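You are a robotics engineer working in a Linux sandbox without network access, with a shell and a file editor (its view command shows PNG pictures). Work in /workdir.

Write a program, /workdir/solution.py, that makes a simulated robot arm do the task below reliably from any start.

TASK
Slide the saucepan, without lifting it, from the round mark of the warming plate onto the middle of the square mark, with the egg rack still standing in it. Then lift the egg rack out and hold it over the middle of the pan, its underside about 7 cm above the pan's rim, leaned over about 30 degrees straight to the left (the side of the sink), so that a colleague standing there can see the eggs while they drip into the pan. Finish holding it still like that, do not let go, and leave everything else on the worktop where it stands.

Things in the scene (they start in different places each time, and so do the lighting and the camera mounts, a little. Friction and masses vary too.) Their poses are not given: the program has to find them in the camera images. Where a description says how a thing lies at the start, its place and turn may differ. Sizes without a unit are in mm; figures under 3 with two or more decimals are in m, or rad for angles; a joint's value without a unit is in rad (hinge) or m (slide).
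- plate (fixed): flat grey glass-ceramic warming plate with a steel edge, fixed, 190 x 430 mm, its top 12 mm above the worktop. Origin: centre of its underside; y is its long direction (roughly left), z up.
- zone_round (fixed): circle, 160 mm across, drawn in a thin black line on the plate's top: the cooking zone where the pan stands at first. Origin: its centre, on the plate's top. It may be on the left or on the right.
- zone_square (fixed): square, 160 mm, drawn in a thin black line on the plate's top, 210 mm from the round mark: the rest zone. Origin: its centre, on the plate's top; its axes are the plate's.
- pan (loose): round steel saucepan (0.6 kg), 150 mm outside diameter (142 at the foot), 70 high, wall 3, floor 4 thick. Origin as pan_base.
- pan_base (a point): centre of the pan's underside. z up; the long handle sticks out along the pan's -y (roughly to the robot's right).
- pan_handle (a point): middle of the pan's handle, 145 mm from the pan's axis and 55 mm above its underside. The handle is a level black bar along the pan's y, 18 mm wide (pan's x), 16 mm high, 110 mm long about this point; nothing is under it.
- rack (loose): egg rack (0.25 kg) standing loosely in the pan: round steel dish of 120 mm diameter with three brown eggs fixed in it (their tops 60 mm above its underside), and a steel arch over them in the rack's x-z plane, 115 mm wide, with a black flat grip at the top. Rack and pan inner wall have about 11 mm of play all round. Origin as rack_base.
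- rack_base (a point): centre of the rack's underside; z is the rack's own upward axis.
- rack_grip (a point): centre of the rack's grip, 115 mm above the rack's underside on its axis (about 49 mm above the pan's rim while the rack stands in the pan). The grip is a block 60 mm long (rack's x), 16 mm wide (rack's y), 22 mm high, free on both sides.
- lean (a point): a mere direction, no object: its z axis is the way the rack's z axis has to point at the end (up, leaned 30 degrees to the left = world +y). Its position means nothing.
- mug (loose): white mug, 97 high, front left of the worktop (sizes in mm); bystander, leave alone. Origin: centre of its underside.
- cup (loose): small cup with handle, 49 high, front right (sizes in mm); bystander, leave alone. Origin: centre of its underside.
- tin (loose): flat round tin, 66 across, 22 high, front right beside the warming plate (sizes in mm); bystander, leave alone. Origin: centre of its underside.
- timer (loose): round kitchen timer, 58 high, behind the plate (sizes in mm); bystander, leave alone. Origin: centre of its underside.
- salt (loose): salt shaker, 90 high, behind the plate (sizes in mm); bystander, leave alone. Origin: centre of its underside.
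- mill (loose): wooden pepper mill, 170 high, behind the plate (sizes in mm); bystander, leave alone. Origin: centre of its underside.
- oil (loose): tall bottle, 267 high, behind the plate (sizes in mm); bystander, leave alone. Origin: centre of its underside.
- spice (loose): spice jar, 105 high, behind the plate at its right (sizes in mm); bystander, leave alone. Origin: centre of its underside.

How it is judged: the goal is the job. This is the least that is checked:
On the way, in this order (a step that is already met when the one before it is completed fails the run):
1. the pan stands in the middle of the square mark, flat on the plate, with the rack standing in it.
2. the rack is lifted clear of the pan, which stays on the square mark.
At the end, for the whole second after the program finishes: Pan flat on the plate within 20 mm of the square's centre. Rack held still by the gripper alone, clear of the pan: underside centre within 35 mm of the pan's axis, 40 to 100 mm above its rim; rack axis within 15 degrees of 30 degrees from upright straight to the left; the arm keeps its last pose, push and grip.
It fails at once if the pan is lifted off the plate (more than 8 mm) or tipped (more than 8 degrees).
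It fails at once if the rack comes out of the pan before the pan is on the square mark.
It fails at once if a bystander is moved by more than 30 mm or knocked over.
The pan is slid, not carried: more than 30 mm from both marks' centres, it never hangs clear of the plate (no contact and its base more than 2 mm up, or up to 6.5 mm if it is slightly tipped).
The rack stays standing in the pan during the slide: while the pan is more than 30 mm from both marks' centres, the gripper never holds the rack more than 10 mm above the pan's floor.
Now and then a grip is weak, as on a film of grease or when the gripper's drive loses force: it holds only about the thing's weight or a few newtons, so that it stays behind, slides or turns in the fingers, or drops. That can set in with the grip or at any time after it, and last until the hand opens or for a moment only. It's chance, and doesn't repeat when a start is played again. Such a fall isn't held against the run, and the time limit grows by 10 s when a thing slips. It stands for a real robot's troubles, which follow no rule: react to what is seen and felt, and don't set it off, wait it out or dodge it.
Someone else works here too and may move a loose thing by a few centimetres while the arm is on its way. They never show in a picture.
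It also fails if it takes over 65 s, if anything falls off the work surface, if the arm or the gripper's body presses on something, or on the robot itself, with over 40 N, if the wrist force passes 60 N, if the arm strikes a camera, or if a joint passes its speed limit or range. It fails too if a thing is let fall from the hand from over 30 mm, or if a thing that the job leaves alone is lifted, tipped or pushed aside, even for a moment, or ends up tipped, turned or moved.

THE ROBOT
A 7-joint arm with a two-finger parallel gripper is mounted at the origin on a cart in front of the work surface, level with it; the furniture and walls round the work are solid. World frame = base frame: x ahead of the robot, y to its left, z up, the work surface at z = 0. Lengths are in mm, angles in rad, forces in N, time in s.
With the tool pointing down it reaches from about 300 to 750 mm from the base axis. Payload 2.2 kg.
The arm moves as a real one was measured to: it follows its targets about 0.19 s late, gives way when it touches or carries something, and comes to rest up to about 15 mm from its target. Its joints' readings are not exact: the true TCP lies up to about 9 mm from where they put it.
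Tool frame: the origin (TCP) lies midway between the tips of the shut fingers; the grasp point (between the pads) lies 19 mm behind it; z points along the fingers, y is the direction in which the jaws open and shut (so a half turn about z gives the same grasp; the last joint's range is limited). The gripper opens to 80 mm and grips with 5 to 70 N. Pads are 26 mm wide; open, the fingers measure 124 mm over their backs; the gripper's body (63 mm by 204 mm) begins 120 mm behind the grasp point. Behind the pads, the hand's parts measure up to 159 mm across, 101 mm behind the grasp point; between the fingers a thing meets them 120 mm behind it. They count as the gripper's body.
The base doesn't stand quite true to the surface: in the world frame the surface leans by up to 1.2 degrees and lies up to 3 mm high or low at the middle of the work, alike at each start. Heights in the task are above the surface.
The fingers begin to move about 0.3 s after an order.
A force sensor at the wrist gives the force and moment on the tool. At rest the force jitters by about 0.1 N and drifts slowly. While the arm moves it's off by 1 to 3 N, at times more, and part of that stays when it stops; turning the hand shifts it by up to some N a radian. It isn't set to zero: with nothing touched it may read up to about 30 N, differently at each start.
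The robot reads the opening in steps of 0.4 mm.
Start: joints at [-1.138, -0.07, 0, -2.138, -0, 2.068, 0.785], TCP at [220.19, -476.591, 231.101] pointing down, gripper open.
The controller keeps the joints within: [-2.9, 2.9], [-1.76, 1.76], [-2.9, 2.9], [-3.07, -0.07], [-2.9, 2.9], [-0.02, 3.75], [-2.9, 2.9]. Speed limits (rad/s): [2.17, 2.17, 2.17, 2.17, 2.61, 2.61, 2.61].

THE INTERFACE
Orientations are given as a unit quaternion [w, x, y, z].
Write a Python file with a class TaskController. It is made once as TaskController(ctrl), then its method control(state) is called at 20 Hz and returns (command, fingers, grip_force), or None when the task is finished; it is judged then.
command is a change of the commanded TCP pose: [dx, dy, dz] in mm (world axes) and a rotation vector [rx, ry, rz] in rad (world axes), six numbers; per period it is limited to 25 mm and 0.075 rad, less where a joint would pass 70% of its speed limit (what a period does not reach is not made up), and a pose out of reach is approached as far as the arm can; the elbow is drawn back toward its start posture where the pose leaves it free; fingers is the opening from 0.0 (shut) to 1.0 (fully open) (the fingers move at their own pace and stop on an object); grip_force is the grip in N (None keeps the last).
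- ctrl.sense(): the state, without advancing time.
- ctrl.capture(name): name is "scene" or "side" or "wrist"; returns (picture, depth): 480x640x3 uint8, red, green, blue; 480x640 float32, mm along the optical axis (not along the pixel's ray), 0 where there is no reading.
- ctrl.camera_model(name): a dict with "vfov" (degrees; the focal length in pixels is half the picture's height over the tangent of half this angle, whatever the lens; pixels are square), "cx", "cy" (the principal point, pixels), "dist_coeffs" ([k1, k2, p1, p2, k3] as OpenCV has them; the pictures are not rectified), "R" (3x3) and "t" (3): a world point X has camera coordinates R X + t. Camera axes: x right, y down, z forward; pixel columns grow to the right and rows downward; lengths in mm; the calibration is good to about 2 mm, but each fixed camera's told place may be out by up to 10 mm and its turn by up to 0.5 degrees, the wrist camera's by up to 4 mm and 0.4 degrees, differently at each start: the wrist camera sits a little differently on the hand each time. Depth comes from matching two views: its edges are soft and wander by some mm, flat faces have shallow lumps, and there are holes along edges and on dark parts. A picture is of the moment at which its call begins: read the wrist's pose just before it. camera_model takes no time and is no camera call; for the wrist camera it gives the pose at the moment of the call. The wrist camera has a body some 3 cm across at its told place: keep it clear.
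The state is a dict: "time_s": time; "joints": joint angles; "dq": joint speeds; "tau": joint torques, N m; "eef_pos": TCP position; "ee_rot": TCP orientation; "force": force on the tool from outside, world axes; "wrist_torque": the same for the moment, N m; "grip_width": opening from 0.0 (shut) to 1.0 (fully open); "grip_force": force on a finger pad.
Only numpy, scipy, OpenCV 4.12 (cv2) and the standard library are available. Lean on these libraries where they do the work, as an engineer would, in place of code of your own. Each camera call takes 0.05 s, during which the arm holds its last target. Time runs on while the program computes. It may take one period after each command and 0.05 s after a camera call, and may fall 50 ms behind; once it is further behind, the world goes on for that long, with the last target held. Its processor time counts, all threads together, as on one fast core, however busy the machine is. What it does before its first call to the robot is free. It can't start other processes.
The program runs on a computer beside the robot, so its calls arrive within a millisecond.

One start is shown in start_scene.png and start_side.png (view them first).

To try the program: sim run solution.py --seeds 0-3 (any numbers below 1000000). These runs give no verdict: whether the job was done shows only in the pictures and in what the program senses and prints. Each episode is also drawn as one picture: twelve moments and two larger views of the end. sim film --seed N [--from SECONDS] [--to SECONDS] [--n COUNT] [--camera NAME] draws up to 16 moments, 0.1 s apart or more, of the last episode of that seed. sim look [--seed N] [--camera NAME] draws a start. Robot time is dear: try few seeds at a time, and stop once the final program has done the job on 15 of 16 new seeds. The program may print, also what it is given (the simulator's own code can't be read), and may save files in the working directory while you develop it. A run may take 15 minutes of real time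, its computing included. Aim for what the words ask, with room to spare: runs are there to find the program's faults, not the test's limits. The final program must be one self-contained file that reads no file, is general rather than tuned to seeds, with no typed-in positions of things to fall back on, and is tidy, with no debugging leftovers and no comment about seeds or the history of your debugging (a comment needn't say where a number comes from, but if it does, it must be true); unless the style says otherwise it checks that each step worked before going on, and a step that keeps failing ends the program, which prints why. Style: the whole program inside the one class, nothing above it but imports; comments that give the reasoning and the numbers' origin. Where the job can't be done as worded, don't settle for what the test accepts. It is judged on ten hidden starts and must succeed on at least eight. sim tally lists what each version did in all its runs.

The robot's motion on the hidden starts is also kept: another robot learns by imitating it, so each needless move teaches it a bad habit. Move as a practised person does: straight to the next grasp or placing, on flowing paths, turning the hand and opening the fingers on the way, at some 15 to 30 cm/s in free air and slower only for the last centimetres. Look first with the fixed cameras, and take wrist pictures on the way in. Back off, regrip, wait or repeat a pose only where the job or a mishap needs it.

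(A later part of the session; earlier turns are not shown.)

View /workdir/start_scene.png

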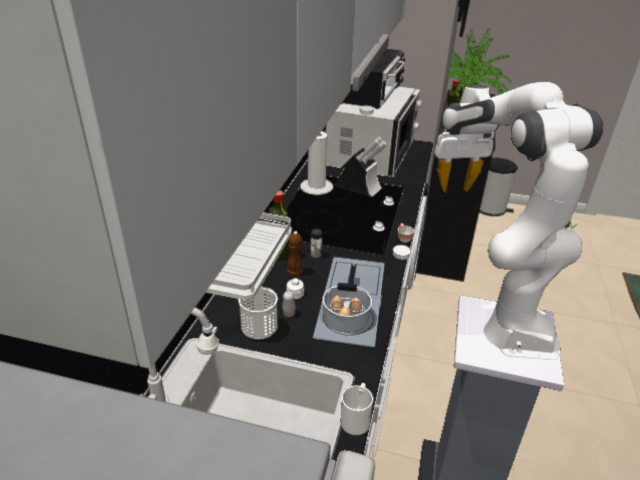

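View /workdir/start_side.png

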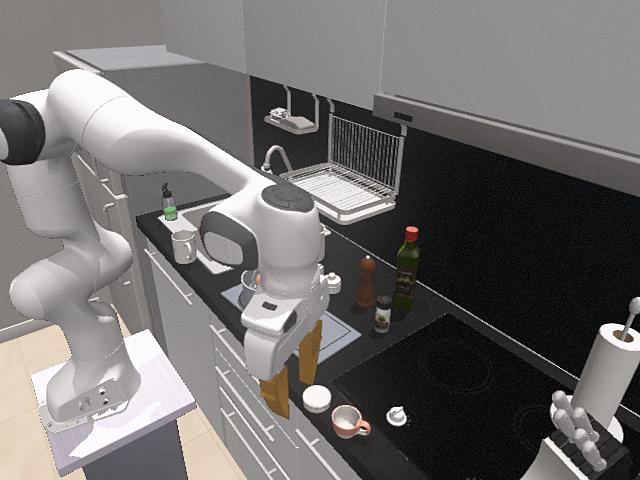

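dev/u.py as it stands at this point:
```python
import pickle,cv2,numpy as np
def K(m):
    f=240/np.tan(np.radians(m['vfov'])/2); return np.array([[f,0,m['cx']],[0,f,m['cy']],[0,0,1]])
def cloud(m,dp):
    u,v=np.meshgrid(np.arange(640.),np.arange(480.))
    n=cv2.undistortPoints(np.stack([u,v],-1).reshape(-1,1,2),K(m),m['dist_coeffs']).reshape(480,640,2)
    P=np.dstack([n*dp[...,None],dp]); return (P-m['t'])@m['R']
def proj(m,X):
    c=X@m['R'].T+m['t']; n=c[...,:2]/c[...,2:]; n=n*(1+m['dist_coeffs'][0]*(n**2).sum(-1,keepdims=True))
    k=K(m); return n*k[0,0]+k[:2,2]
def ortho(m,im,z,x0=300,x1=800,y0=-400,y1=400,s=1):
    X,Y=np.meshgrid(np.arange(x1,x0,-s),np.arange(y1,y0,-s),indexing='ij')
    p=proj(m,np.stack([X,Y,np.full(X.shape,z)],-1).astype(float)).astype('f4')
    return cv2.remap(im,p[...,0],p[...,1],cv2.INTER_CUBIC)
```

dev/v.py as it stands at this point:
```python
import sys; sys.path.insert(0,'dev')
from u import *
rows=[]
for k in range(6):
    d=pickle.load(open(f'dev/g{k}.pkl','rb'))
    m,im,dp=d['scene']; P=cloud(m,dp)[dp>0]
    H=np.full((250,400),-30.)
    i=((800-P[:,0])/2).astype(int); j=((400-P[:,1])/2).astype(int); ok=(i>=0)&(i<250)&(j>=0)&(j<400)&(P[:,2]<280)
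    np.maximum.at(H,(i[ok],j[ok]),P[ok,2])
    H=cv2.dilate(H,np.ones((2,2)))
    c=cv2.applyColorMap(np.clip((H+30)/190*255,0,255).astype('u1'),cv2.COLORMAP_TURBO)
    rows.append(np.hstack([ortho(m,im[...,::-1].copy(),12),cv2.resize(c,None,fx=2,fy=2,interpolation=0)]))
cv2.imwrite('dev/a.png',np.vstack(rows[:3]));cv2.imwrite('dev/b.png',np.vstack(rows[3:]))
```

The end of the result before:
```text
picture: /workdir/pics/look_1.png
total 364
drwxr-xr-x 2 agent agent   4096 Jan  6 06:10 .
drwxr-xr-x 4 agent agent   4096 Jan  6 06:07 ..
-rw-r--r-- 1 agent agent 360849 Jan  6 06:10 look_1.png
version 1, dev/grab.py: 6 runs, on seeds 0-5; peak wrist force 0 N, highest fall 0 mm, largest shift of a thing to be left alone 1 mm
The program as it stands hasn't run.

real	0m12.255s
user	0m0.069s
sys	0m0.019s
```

```bash
cd /workdir; for s in 7 8 9 10 11 12 13 14 15 16 17 18 19 20 21 22 23 24 25 26 27 28 29; do sim look --seed $s --camera scene; done >/dev/null; ls pics; python3 - <<'E'
import cv2,numpy as np
t=[]
for i in range(1,25):
    im=cv2.imread(f'pics/look_{i}.png'); c=cv2.resize(im[200:370,270:430],None,fx=2,fy=2,interpolation=cv2.INTER_CUBIC)
    c=(255*(c/255.)**.7).astype('u1'); cv2.putText(c,str(i+5),(5,25),0,.8,(0,0,255),2); t.append(c)
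cv2.imwrite('dev/a.png',np.vstack([np.hstack(t[i:i+6]) for i in range(0,24,6)]))
E
```

View /workdir/dev/a.png

```text
look_1.png
look_10.png
look_11.png
look_12.png
look_13.png
look_14.png
look_15.png
look_16.png
look_17.png
look_18.png
look_19.png
look_2.png
look_20.png
look_21.png
look_22.png
look_23.png
look_24.png
look_3.png
look_4.png
look_5.png
look_6.png
look_7.png
look_8.png
look_9.png
```

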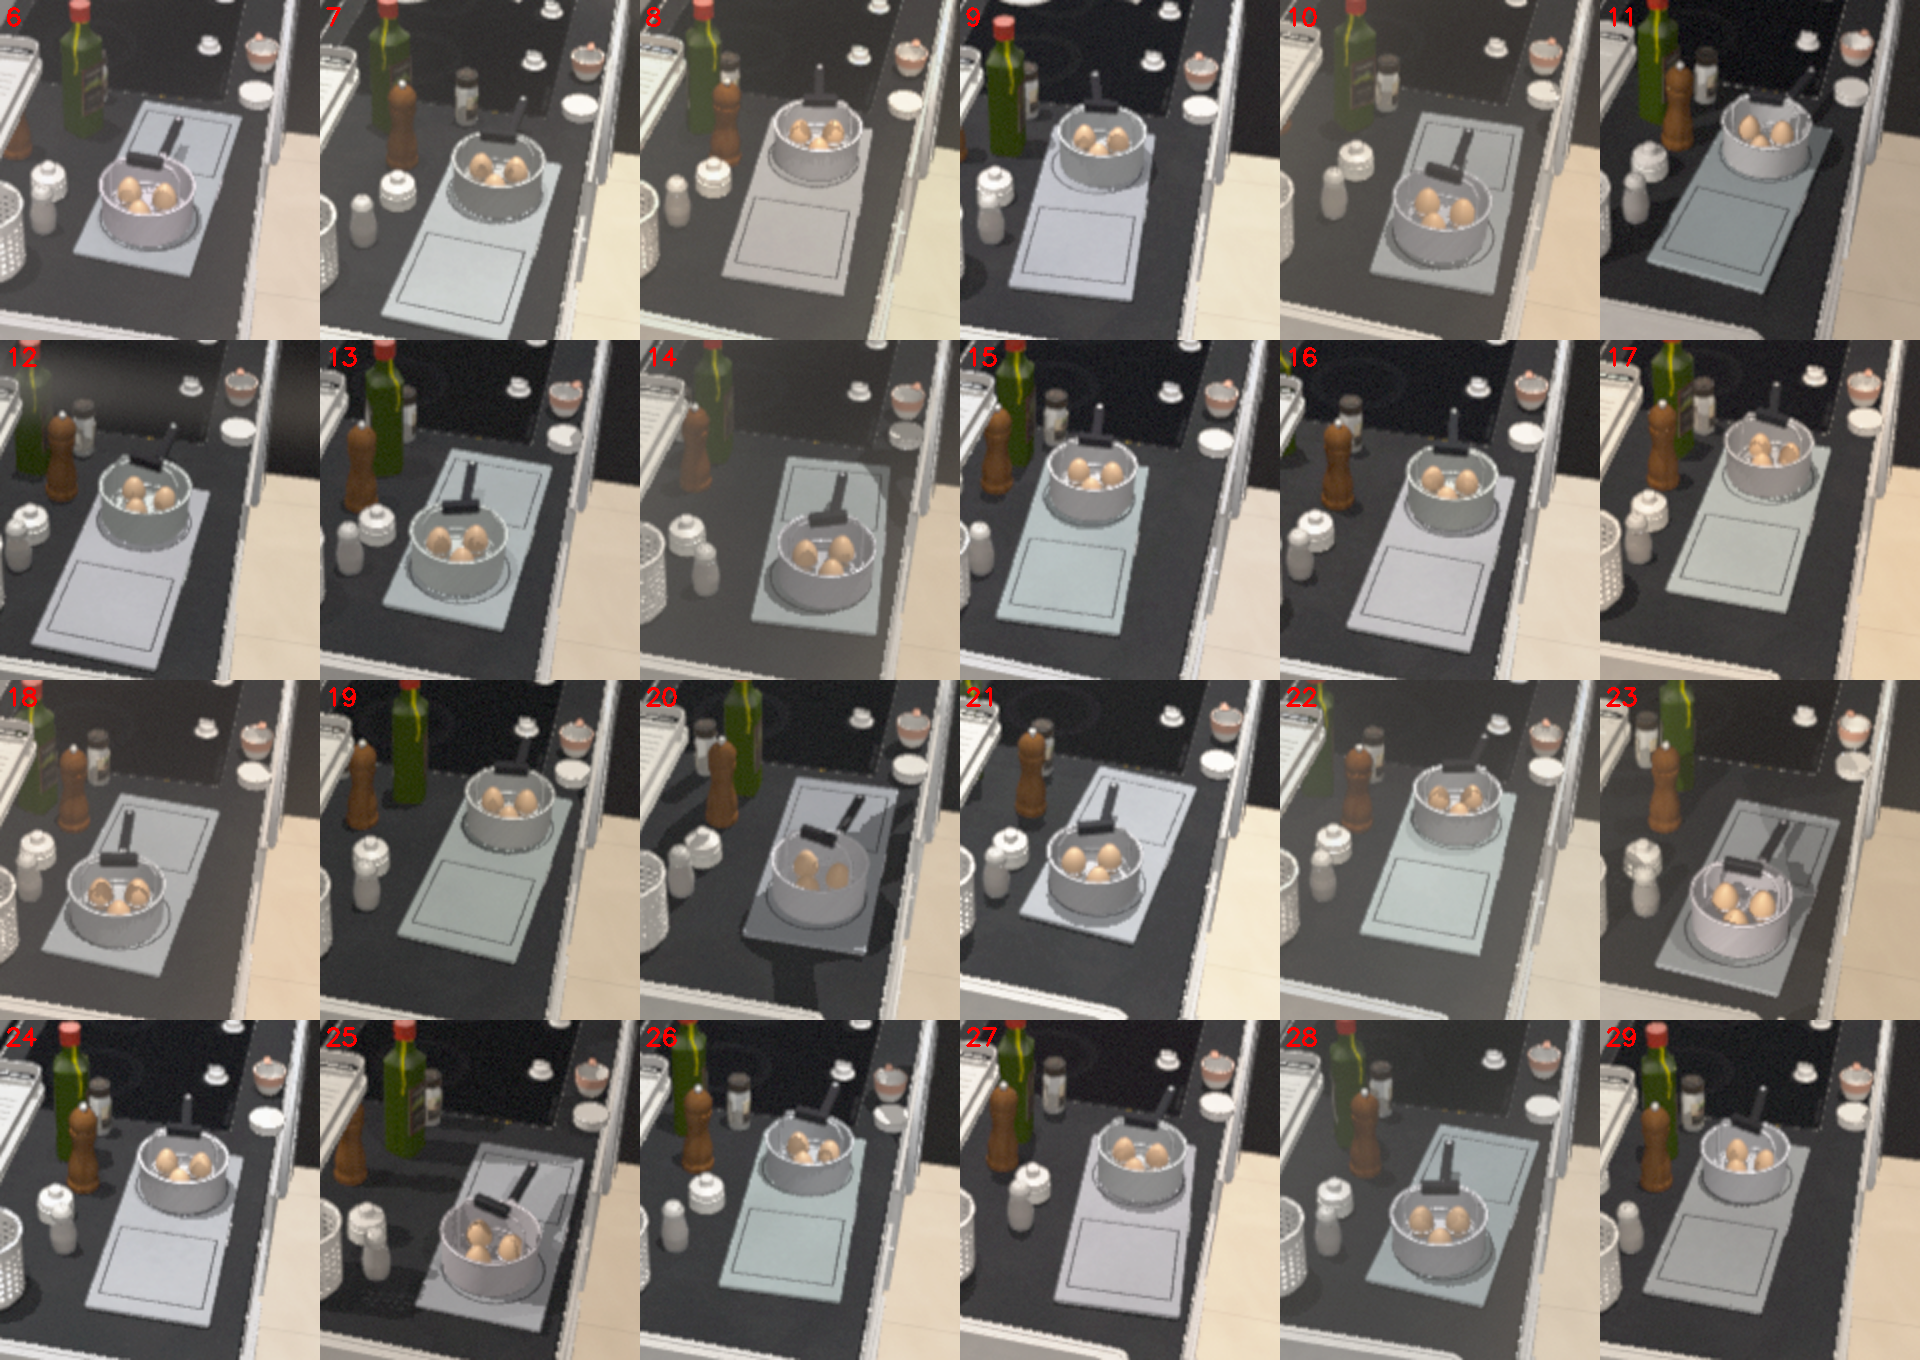

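```bash
cd /workdir; rm pics/look*; cat > dev/probe.py <<'E'
import numpy as np, pickle, time, os, cv2
from scipy.spatial.transform import Rotation as Ro
def K(m):
    f=240/np.tan(np.radians(m['vfov'])/2); return np.array([[f,0,m['cx']],[0,f,m['cy']],[0,0,1]])
def cloud(m,dp):
    u,v=np.meshgrid(np.arange(640.),np.arange(480.))
    n=cv2.undistortPoints(np.stack([u,v],-1).reshape(-1,1,2),K(m),m['dist_coeffs']).reshape(480,640,2)
    P=np.dstack([n*dp[...,None],dp]); return (P-m['t'])@m['R']
def down(yaw): return Ro.from_euler('z',yaw)*Ro.from_euler('x',np.pi)
class TaskController:
    def __init__(s, ctrl): s.c=ctrl; s.g=s.run(); s.log=[]; s.pics=[]
    def control(s, st):
        s.st=st
        return next(s.g,None)
    def snap(s,*names):
        for n in names:
            st=s.c.sense(); s.pics.append((n,st,s.c.camera_model(n))+tuple(s.c.capture(n)))
    def go(s,p,R,T,f,hold=10,mid=False):
        p0,R0=s.p.copy(),s.R; rv=(R*R0.inv()).as_rotvec(); n=int(T*20)
        for i in range(1,n+hold+1):
            u=min(1,i/n); u=u**3*(10-15*u+6*u*u)
            q=p0+(np.array(p)-p0)*u; Q=Ro.from_rotvec(rv*u)*R0
            cmd=np.r_[q-s.p,(Q*s.R.inv()).as_rotvec()]; s.p,s.R=q,Q
            s.log.append((s.st,q,Q.as_quat()))
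            if mid and i==int(n*.65): s.snap('wrist')
            yield cmd,f,20
    def run(s):
        s.p=s.st['eef_pos'].copy(); s.R=Ro.from_quat(s.st['ee_rot'],scalar_first=True)
        s.snap('scene'); _,_,m,im,dp=s.pics[0]; P=cloud(m,dp); h=cv2.cvtColor(im,cv2.COLOR_RGB2HSV)
        e=(h[...,0]>8)&(h[...,0]<20)&(h[...,1]>70)&(h[...,2]>90)&(P[...,2]>20)&(P[...,2]<100)&(P[...,0]>420)&(P[...,0]<610)&(abs(P[...,1])<230)
        c=np.median(P[e],0); print(c)
        yield from s.go([c[0],c[1]-145,200],down(-np.pi/2),2,.6,mid=True); s.snap('wrist','scene','side')
        yield from s.go([c[0],c[1]-145,115],down(-np.pi/2),1,.6); s.snap('wrist','scene')
        yield from s.go([c[0],c[1]-145,190],down(-np.pi/2),1,.6,0)
        yield from s.go([c[0],c[1],190],down(0),2,.6,mid=True); s.snap('wrist','scene','side')
        yield from s.go([c[0],c[1]+48,235],Ro.from_euler('x',-np.pi/6)*down(0),1.5,.2,20); s.snap('wrist','scene','side')
        pickle.dump((s.log,s.pics),open(f'/workdir/dev/p_{int(c[0])}_{int(c[1])}.pkl','wb'))
E
sim run dev/probe.py --seeds 9,14,20; ls dev
```

```text
seed 9: ran (12.0 s)
  peaks (forces smoothed over 0.04 s; joint_speed as a share of its limit): {'wrist_N': 1.5, 'joint_speed': 0.47}
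  printed:
    [ 528.51626596 -129.32571143   46.06908636]
seed 14: ran (12.0 s)
  peaks (forces smoothed over 0.04 s; joint_speed as a share of its limit): {'wrist_N': 2.14, 'joint_speed': 0.47}
  printed:
    [456.73184746  85.64552459  47.18178168]
seed 20: ran (12.0 s)
  peaks (forces smoothed over 0.04 s; joint_speed as a share of its limit): {'wrist_N': 2.05, 'joint_speed': 0.47}
  printed:
    [482.84500544  49.6736094   62.49814995]
seed 9 drawn, picture: /workdir/pics/film_9_9.png
seed 14 drawn, picture: /workdir/pics/film_9_14.png
seed 20 drawn, picture: /workdir/pics/film_9_20.png
3 run
a.png
b.png
c.png
g0.pkl
g1.pkl
g2.pkl
g3.pkl
g4.pkl
g5.pkl
grab.py
p_456_85.pkl
p_482_49.pkl
p_528_-129.pkl
probe.py
u.py
v.py
```

```bash
cd /workdir; cat > dev/v.py <<'E'
import sys,glob; sys.path.insert(0,'dev')
from u import *
from scipy.spatial.transform import Rotation as Ro
for f,o in zip(sorted(glob.glob('dev/p_*.pkl')),'abc'):
    log,pics=pickle.load(open(f,'rb')); A=[];B=[]
    for n,st,m,im,dp in pics:
        if n!='wrist':continue
        z=cloud(m,dp)[...,2]; c=cv2.applyColorMap(np.clip((z+20)/170*255,0,255).astype('u1'),cv2.COLORMAP_TURBO); c[dp==0]=255
        A.append(im[...,::-1]);B.append(c)
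    cv2.imwrite(f'dev/{o}.png',np.vstack([np.hstack(A[:3]),np.hstack(B[:3]),np.hstack(A[3:]),np.hstack(B[3:])]))
np.set_printoptions(precision=1,suppress=True,linewidth=200)
for st,q,Q in log[::3]:
    print('%.2f'%st['time_s'],q,st['eef_pos']-q,np.degrees((Ro.from_quat(st['ee_rot'],scalar_first=True)*Ro.from_quat(Q).inv()).as_rotvec()),st['force'],st['wrist_torque'].round(2)*10,round(st['grip_width']*80,1))
E
python3 dev/v.py; python3 -c "import matplotlib"
```

View /workdir/dev/a.png

View /workdir/dev/c.png

View /workdir/pics/film_9_9.png

```text
0.00 [ 219.8 -475.5  229.9] [-0. -0.  0.] [0. 0. 0.] [ -7.5  -5.  -10.8] [-1.6  0.1  1.1] 79.9
0.20 [ 222.4 -473.9  229.6] [-2.7 -1.7  0.2] [0.  0.  0.2] [ -7.6  -5.1 -10.8] [-1.6  0.   1.1] 79.9
0.35 [ 232.3 -467.4  228.7] [-12.5  -8.1   1.2] [0. 0. 1.] [ -7.6  -5.2 -10.7] [-1.7  0.3  1.2] 79.9
0.50 [ 251.7 -454.7  226.8] [-28.5 -18.5   2.4] [0.1 0.1 2.3] [ -8.5  -6.3 -10.9] [-2.2  1.   1.2] 69.1
0.65 [ 280.8 -435.8  224. ] [-44.2 -29.1   3.4] [0.3 0.2 3.6] [-8.5 -5.3 -9.8] [-2.4  0.9  1. ] 54.4
0.80 [ 317.8 -411.7  220.4] [-56.9 -37.1   4.3] [0.5 0.5 4.8] [ -8.9  -5.3 -11. ] [-2.5  0.7  1.1] 48.1
0.95 [ 359.7 -384.4  216.4] [-65.9 -41.4   5.9] [0.6 0.8 5.8] [ -7.6  -5.5 -11. ] [-2.3  0.4  0.9] 48.1
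1.10 [ 402.9 -356.2  212.2] [-70.2 -41.9   7.8] [0.4 0.9 6.3] [ -8.1  -6.1 -10.2] [-2.1  0.   1. ] 48.1
1.25 [ 443.5 -329.7  208.2] [-70.3 -36.9   6.7] [0.2 0.9 6.2] [ -8.4  -5.3 -11.6] [-1.4 -0.1  0.9] 48.1
1.45 [ 478.2 -307.1  204.9] [-52.9 -20.    4.4] [0.4 0.6 4.8] [ -6.8  -4.2 -10.9] [-0.2 -1.5  0.8] 48.1
1.60 [ 504.1 -290.2  202.4] [-50.7 -18.    4. ] [0.7 0.3 4.2] [ -7.9  -6.4 -11. ] [-1.6  0.2  0.6] 48.1
1.75 [ 520.3 -279.7  200.8] [-39.1 -12.2   3. ] [0.6 0.2 3.1] [ -7.1  -6.3 -11.3] [-1.4 -0.2  0.5] 48.1
1.90 [ 527.4 -275.1  200.1] [-22.8  -2.8   0.6] [0.6 0.  1.9] [ -6.9  -5.3 -10.9] [-1.  -0.6  0.4] 48.1
2.05 [ 528.5 -274.3  200. ] [-9.5  4.6 -1.8] [ 0.6 -0.1  1. ] [ -7.2  -5.3 -11.1] [-1.  -0.5  0.4] 48.1
2.20 [ 528.5 -274.3  200. ] [-3.6  6.8 -3. ] [ 0.7 -0.2  0.6] [ -7.4  -5.3 -11. ] [-1.1 -0.1  0.4] 48.1
2.35 [ 528.5 -274.3  200. ] [-3.1  5.  -2.9] [ 0.6 -0.2  0.4] [ -7.9  -5.7 -11.1] [-1.7  0.2  0.4] 48.1
2.50 [ 528.5 -274.3  200. ] [-3.5  3.5 -2.7] [ 0.5 -0.2  0.3] [ -7.9  -5.6 -11. ] [-1.7  0.4  0.4] 48.1
2.80 [ 528.5 -274.3  199.3] [-3.4  3.2 -2.1] [ 0.3 -0.1  0.3] [ -8.   -5.5 -10.9] [-1.4  0.3  0.5] 48.1
2.95 [ 528.5 -274.3  191.2] [-3.5  3.1  5.9] [ 0.3 -0.1  0.3] [ -7.8  -5.4 -11. ] [-1.4  0.3  0.5] 48.1
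3.10 [ 528.5 -274.3  173. ] [-4.1  2.9 22.4] [0.3 0.1 0.3] [ -8.   -5.6 -10.5] [-1.6  0.1  0.4] 48.1
3.25 [ 528.5 -274.3  149.6] [-4.3  3.2 37.1] [0.6 0.4 0.3] [ -7.8  -5.7 -10.1] [-1.5  0.2  0.4] 48.1
3.40 [ 528.5 -274.3  128.9] [-3.1  3.2 37.8] [0.8 0.4 0.3] [ -7.8  -6.2 -10.5] [-1.6  0.1  0.4] 48.1
3.55 [ 528.5 -274.3  117.3] [-3.   3.9 24.2] [1.1 0.5 0.2] [ -8.   -6.3 -11.9] [-1.6  0.2  0.4] 48.1
3.70 [ 528.5 -274.3  115. ] [-3.2  4.5  6.7] [1.3 0.6 0.2] [ -8.1  -6.6 -11.8] [-1.6  0.1  0.4] 48.1
3.85 [ 528.5 -274.3  115. ] [-3.2  4.5 -1.8] [1.4 0.8 0.2] [ -7.9  -6.  -11.6] [-1.7 -0.1  0.4] 48.1
4.00 [ 528.5 -274.3  115. ] [-2.9  4.1 -2.4] [1.2 0.7 0.2] [ -7.7  -5.5 -11. ] [-1.7  0.1  0.3] 48.1
4.15 [ 528.5 -274.3  115. ] [-2.8  3.8 -2.4] [1.1 0.8 0.3] [ -7.8  -5.4 -10.9] [-1.7  0.1  0.4] 48.1
4.40 [ 528.5 -274.3  115.6] [-3.   3.3 -3.3] [1.  0.8 0.3] [ -8.   -5.4 -11. ] [-1.7 -0.   0.4] 48.1
4.55 [ 528.5 -274.3  122.8] [ -3.1   3.2 -10.4] [0.9 0.9 0.3] [ -7.8  -5.5 -10.7] [-1.6 -0.   0.4] 48.1
4.70 [ 528.5 -274.3  138.8] [ -3.    2.8 -26. ] [0.9 0.9 0.3] [ -7.9  -5.8 -11.5] [-1.4  0.1  0.4] 48.1
4.85 [ 528.5 -274.3  159.5] [  0.2   0.7 -39.7] [0.4 0.3 0.3] [ -7.8  -5.8 -11.9] [-1.6 -0.2  0.4] 48.1
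5.00 [ 528.5 -274.3  177.8] [  2.3  -1.3 -41.1] [ 0.  -0.   0.3] [ -7.7  -5.9 -11.7] [-1.3  0.   0.4] 48.1
5.15 [ 528.5 -274.3  188. ] [  2.5  -2.4 -29.1] [-0.3 -0.1  0.3] [ -7.9  -5.9 -10.5] [-1.3  0.2  0.4] 48.1
5.30 [ 528.5 -274.3  190. ] [  2.1  -3.  -12.9] [-0.6 -0.2  0.2] [ -7.3  -5.9 -10.9] [-1.3  0.4  0.5] 48.1
5.45 [ 528.5 -273.8  190. ] [ 1.7 -3.6 -5.1] [-0.7 -0.2 -0.1] [ -7.7  -5.6 -10.4] [-1.1  0.4  0.4] 48.1
5.60 [ 528.5 -270.5  190. ] [ 1.3 -6.8 -4.8] [-0.8 -0.2 -2.1] [ -7.8  -5.9 -11. ] [-1.2  0.3  0.5] 48.1
5.75 [ 528.5 -262.9  190. ] [  1.9 -12.8  -4.9] [-0.7 -0.1 -6.3] [ -7.8  -6.2 -10.9] [-1.3  0.4  0.3] 48.1
5.90 [ 528.5 -250.7  190. ] [  3.7 -20.9  -5. ] [ -0.7  -0.1 -10.9] [ -7.8  -5.8 -11. ] [-1.4  0.3  0.3] 48.1
6.05 [ 528.5 -234.4  190. ] [  5.6 -29.7  -5.9] [ -0.7  -0.  -15.2] [ -6.9  -5.8 -11.2] [-1.7  0.   0.6] 48.1
6.20 [ 528.5 -215.3  190. ] [  6.  -35.8  -6.7] [ -0.6   0.2 -18.6] [ -7.6  -5.4 -12.1] [-2.  -0.1  0.8] 48.1
6.35 [ 528.5 -195.   190. ] [  5.8 -37.8  -6.4] [ -0.5   0.4 -20.6] [ -7.8  -5.1 -11.3] [-1.9 -0.4  1.1] 48.1
6.50 [ 528.5 -175.4  190. ] [  5.1 -36.7  -5.4] [ -0.5   0.6 -20.8] [ -6.3  -3.8 -10.5] [-1.9 -0.8  1.4] 48.1
6.70 [ 528.5 -158.   190. ] [  3.4 -26.7  -4.4] [ -0.5   1.  -15.3] [ -6.9  -3.9 -11.2] [-1.  -1.5  2.1] 48.1
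6.85 [ 528.5 -144.3  190. ] [  2.  -25.6  -3.8] [ -0.6   1.1 -15. ] [ -7.5  -4.2 -11. ] [-1.7 -1.5  1.7] 48.1
7.00 [ 528.5 -135.2  190. ] [  0.8 -21.8  -3.7] [ -0.6   1.3 -11.7] [ -8.6  -3.8 -10.7] [-1.6 -1.7  1.7] 48.1
7.15 [ 528.5 -130.6  190. ] [  0.4 -14.8  -3.7] [-0.6  1.3 -7.5] [ -7.5  -4.2 -11.3] [-1.2 -2.1  1.7] 48.1
7.30 [ 528.5 -129.3  190. ] [ 0.2 -8.3 -3.5] [-0.6  1.3 -3.6] [ -7.9  -3.7 -11. ] [-1.1 -2.2  1.7] 48.1
7.45 [ 528.5 -129.3  190. ] [-0.  -4.8 -3.5] [-0.6  1.3 -1.5] [ -8.1  -3.5 -10.7] [-1.3 -2.1  1.6] 48.1
7.60 [ 528.5 -129.3  190. ] [-0.  -3.8 -3.5] [-0.6  1.3 -0.8] [ -8.1  -3.7 -10.9] [-1.3 -2.2  1.5] 48.1
7.75 [ 528.5 -129.3  190. ] [-0.  -3.8 -3.6] [-0.6  1.3 -0.6] [ -8.   -3.7 -10.9] [-1.4 -2.2  1.5] 48.1
7.90 [ 528.5 -129.3  190. ] [-0.1 -4.  -3.6] [-0.6  1.3 -0.6] [ -8.   -3.7 -11. ] [-1.5 -2.2  1.6] 48.1
8.20 [ 528.5 -128.4  190.9] [-0.1 -4.8 -4.5] [-0.   1.3 -0.6] [ -8.1  -3.8 -11.1] [-1.5 -2.1  1.6] 48.1
8.35 [ 528.5 -125.2  193.9] [ 0.2 -7.5 -7.4] [ 2.   1.3 -0.5] [ -8.2  -4.1 -11.2] [-1.9 -2.2  1.5] 48.1
8.50 [ 528.5 -119.3  199.4] [  1.4  -9.2 -11.8] [ 5.5  1.1 -0.1] [ -8.3  -4.  -10.8] [-1.4 -2.3  1.6] 37.3
8.65 [ 528.5 -111.3  206.9] [  1.8 -13.3 -15.6] [8.1 1.2 0. ] [ -8.2  -4.1 -11.6] [-1.1 -2.2  1.5] 22.7
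8.80 [ 528.5 -102.3  215.3] [  3.  -16.  -17.6] [9.3 1.1 0.1] [ -8.3  -3.9 -10.9] [ 0.1 -1.8  1.7] 16.4
8.95 [528.5 -93.9 223.2] [  6.4 -13.6 -18.1] [9.4 0.4 0.3] [ -8.1  -3.5 -11.7] [ 2.3 -2.2  1.8] 16.0
9.10 [528.5 -87.2 229.5] [  6.7  -8.4 -17.1] [8.3 0.2 0.5] [ -8.4  -3.6 -11.5] [ 4.3 -1.8  1.8] 16.0
9.25 [528.5 -83.  233.4] [  4.8  -3.1 -14.9] [6.2 0.2 0.6] [ -8.3  -3.6 -11.4] [ 6.  -1.4  1.7] 16.0
9.40 [528.5 -81.5 234.9] [  2.5   1.3 -12.3] [3.8 0.1 0.6] [ -8.2  -2.9 -11.8] [ 7.1 -1.4  1.7] 16.0
9.55 [528.5 -81.3 235. ] [  1.1   3.6 -10. ] [2.1 0.1 0.6] [ -8.   -3.5 -11.7] [ 7.4 -1.3  1.7] 16.0
9.70 [528.5 -81.3 235. ] [ 0.6  4.1 -9.2] [1.6 0.1 0.6] [ -8.   -3.6 -11.5] [ 7.4 -1.2  1.8] 16.0
9.85 [528.5 -81.3 235. ] [ 0.6  3.7 -8.9] [1.5 0.  0.5] [ -8.   -3.8 -11.4] [ 7.4 -1.3  1.7] 16.0
10.00 [528.5 -81.3 235. ] [ 0.6  3.2 -8.8] [1.5 0.  0.5] [ -8.   -3.6 -11.6] [ 7.2 -1.3  1.8] 16.0
10.15 [528.5 -81.3 235. ] [ 0.6  3.1 -8.8] [1.5 0.  0.5] [ -8.1  -3.8 -11.7] [ 7.4 -1.4  1.8] 16.0
10.30 [528.5 -81.3 235. ] [ 0.6  3.2 -8.8] [1.5 0.  0.5] [ -8.   -3.7 -11.6] [ 7.3 -1.4  1.7] 16.0
10.45 [528.5 -81.3 235. ] [ 0.6  3.3 -8.8] [1.5 0.  0.5] [ -8.   -3.6 -11.7] [ 7.2 -1.3  1.8] 16.0
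Traceback (most recent call last):
  File "<string>", line 1, in <module>
    import matplotlib
ModuleNotFoundError: No module named 'matplotlib'
```

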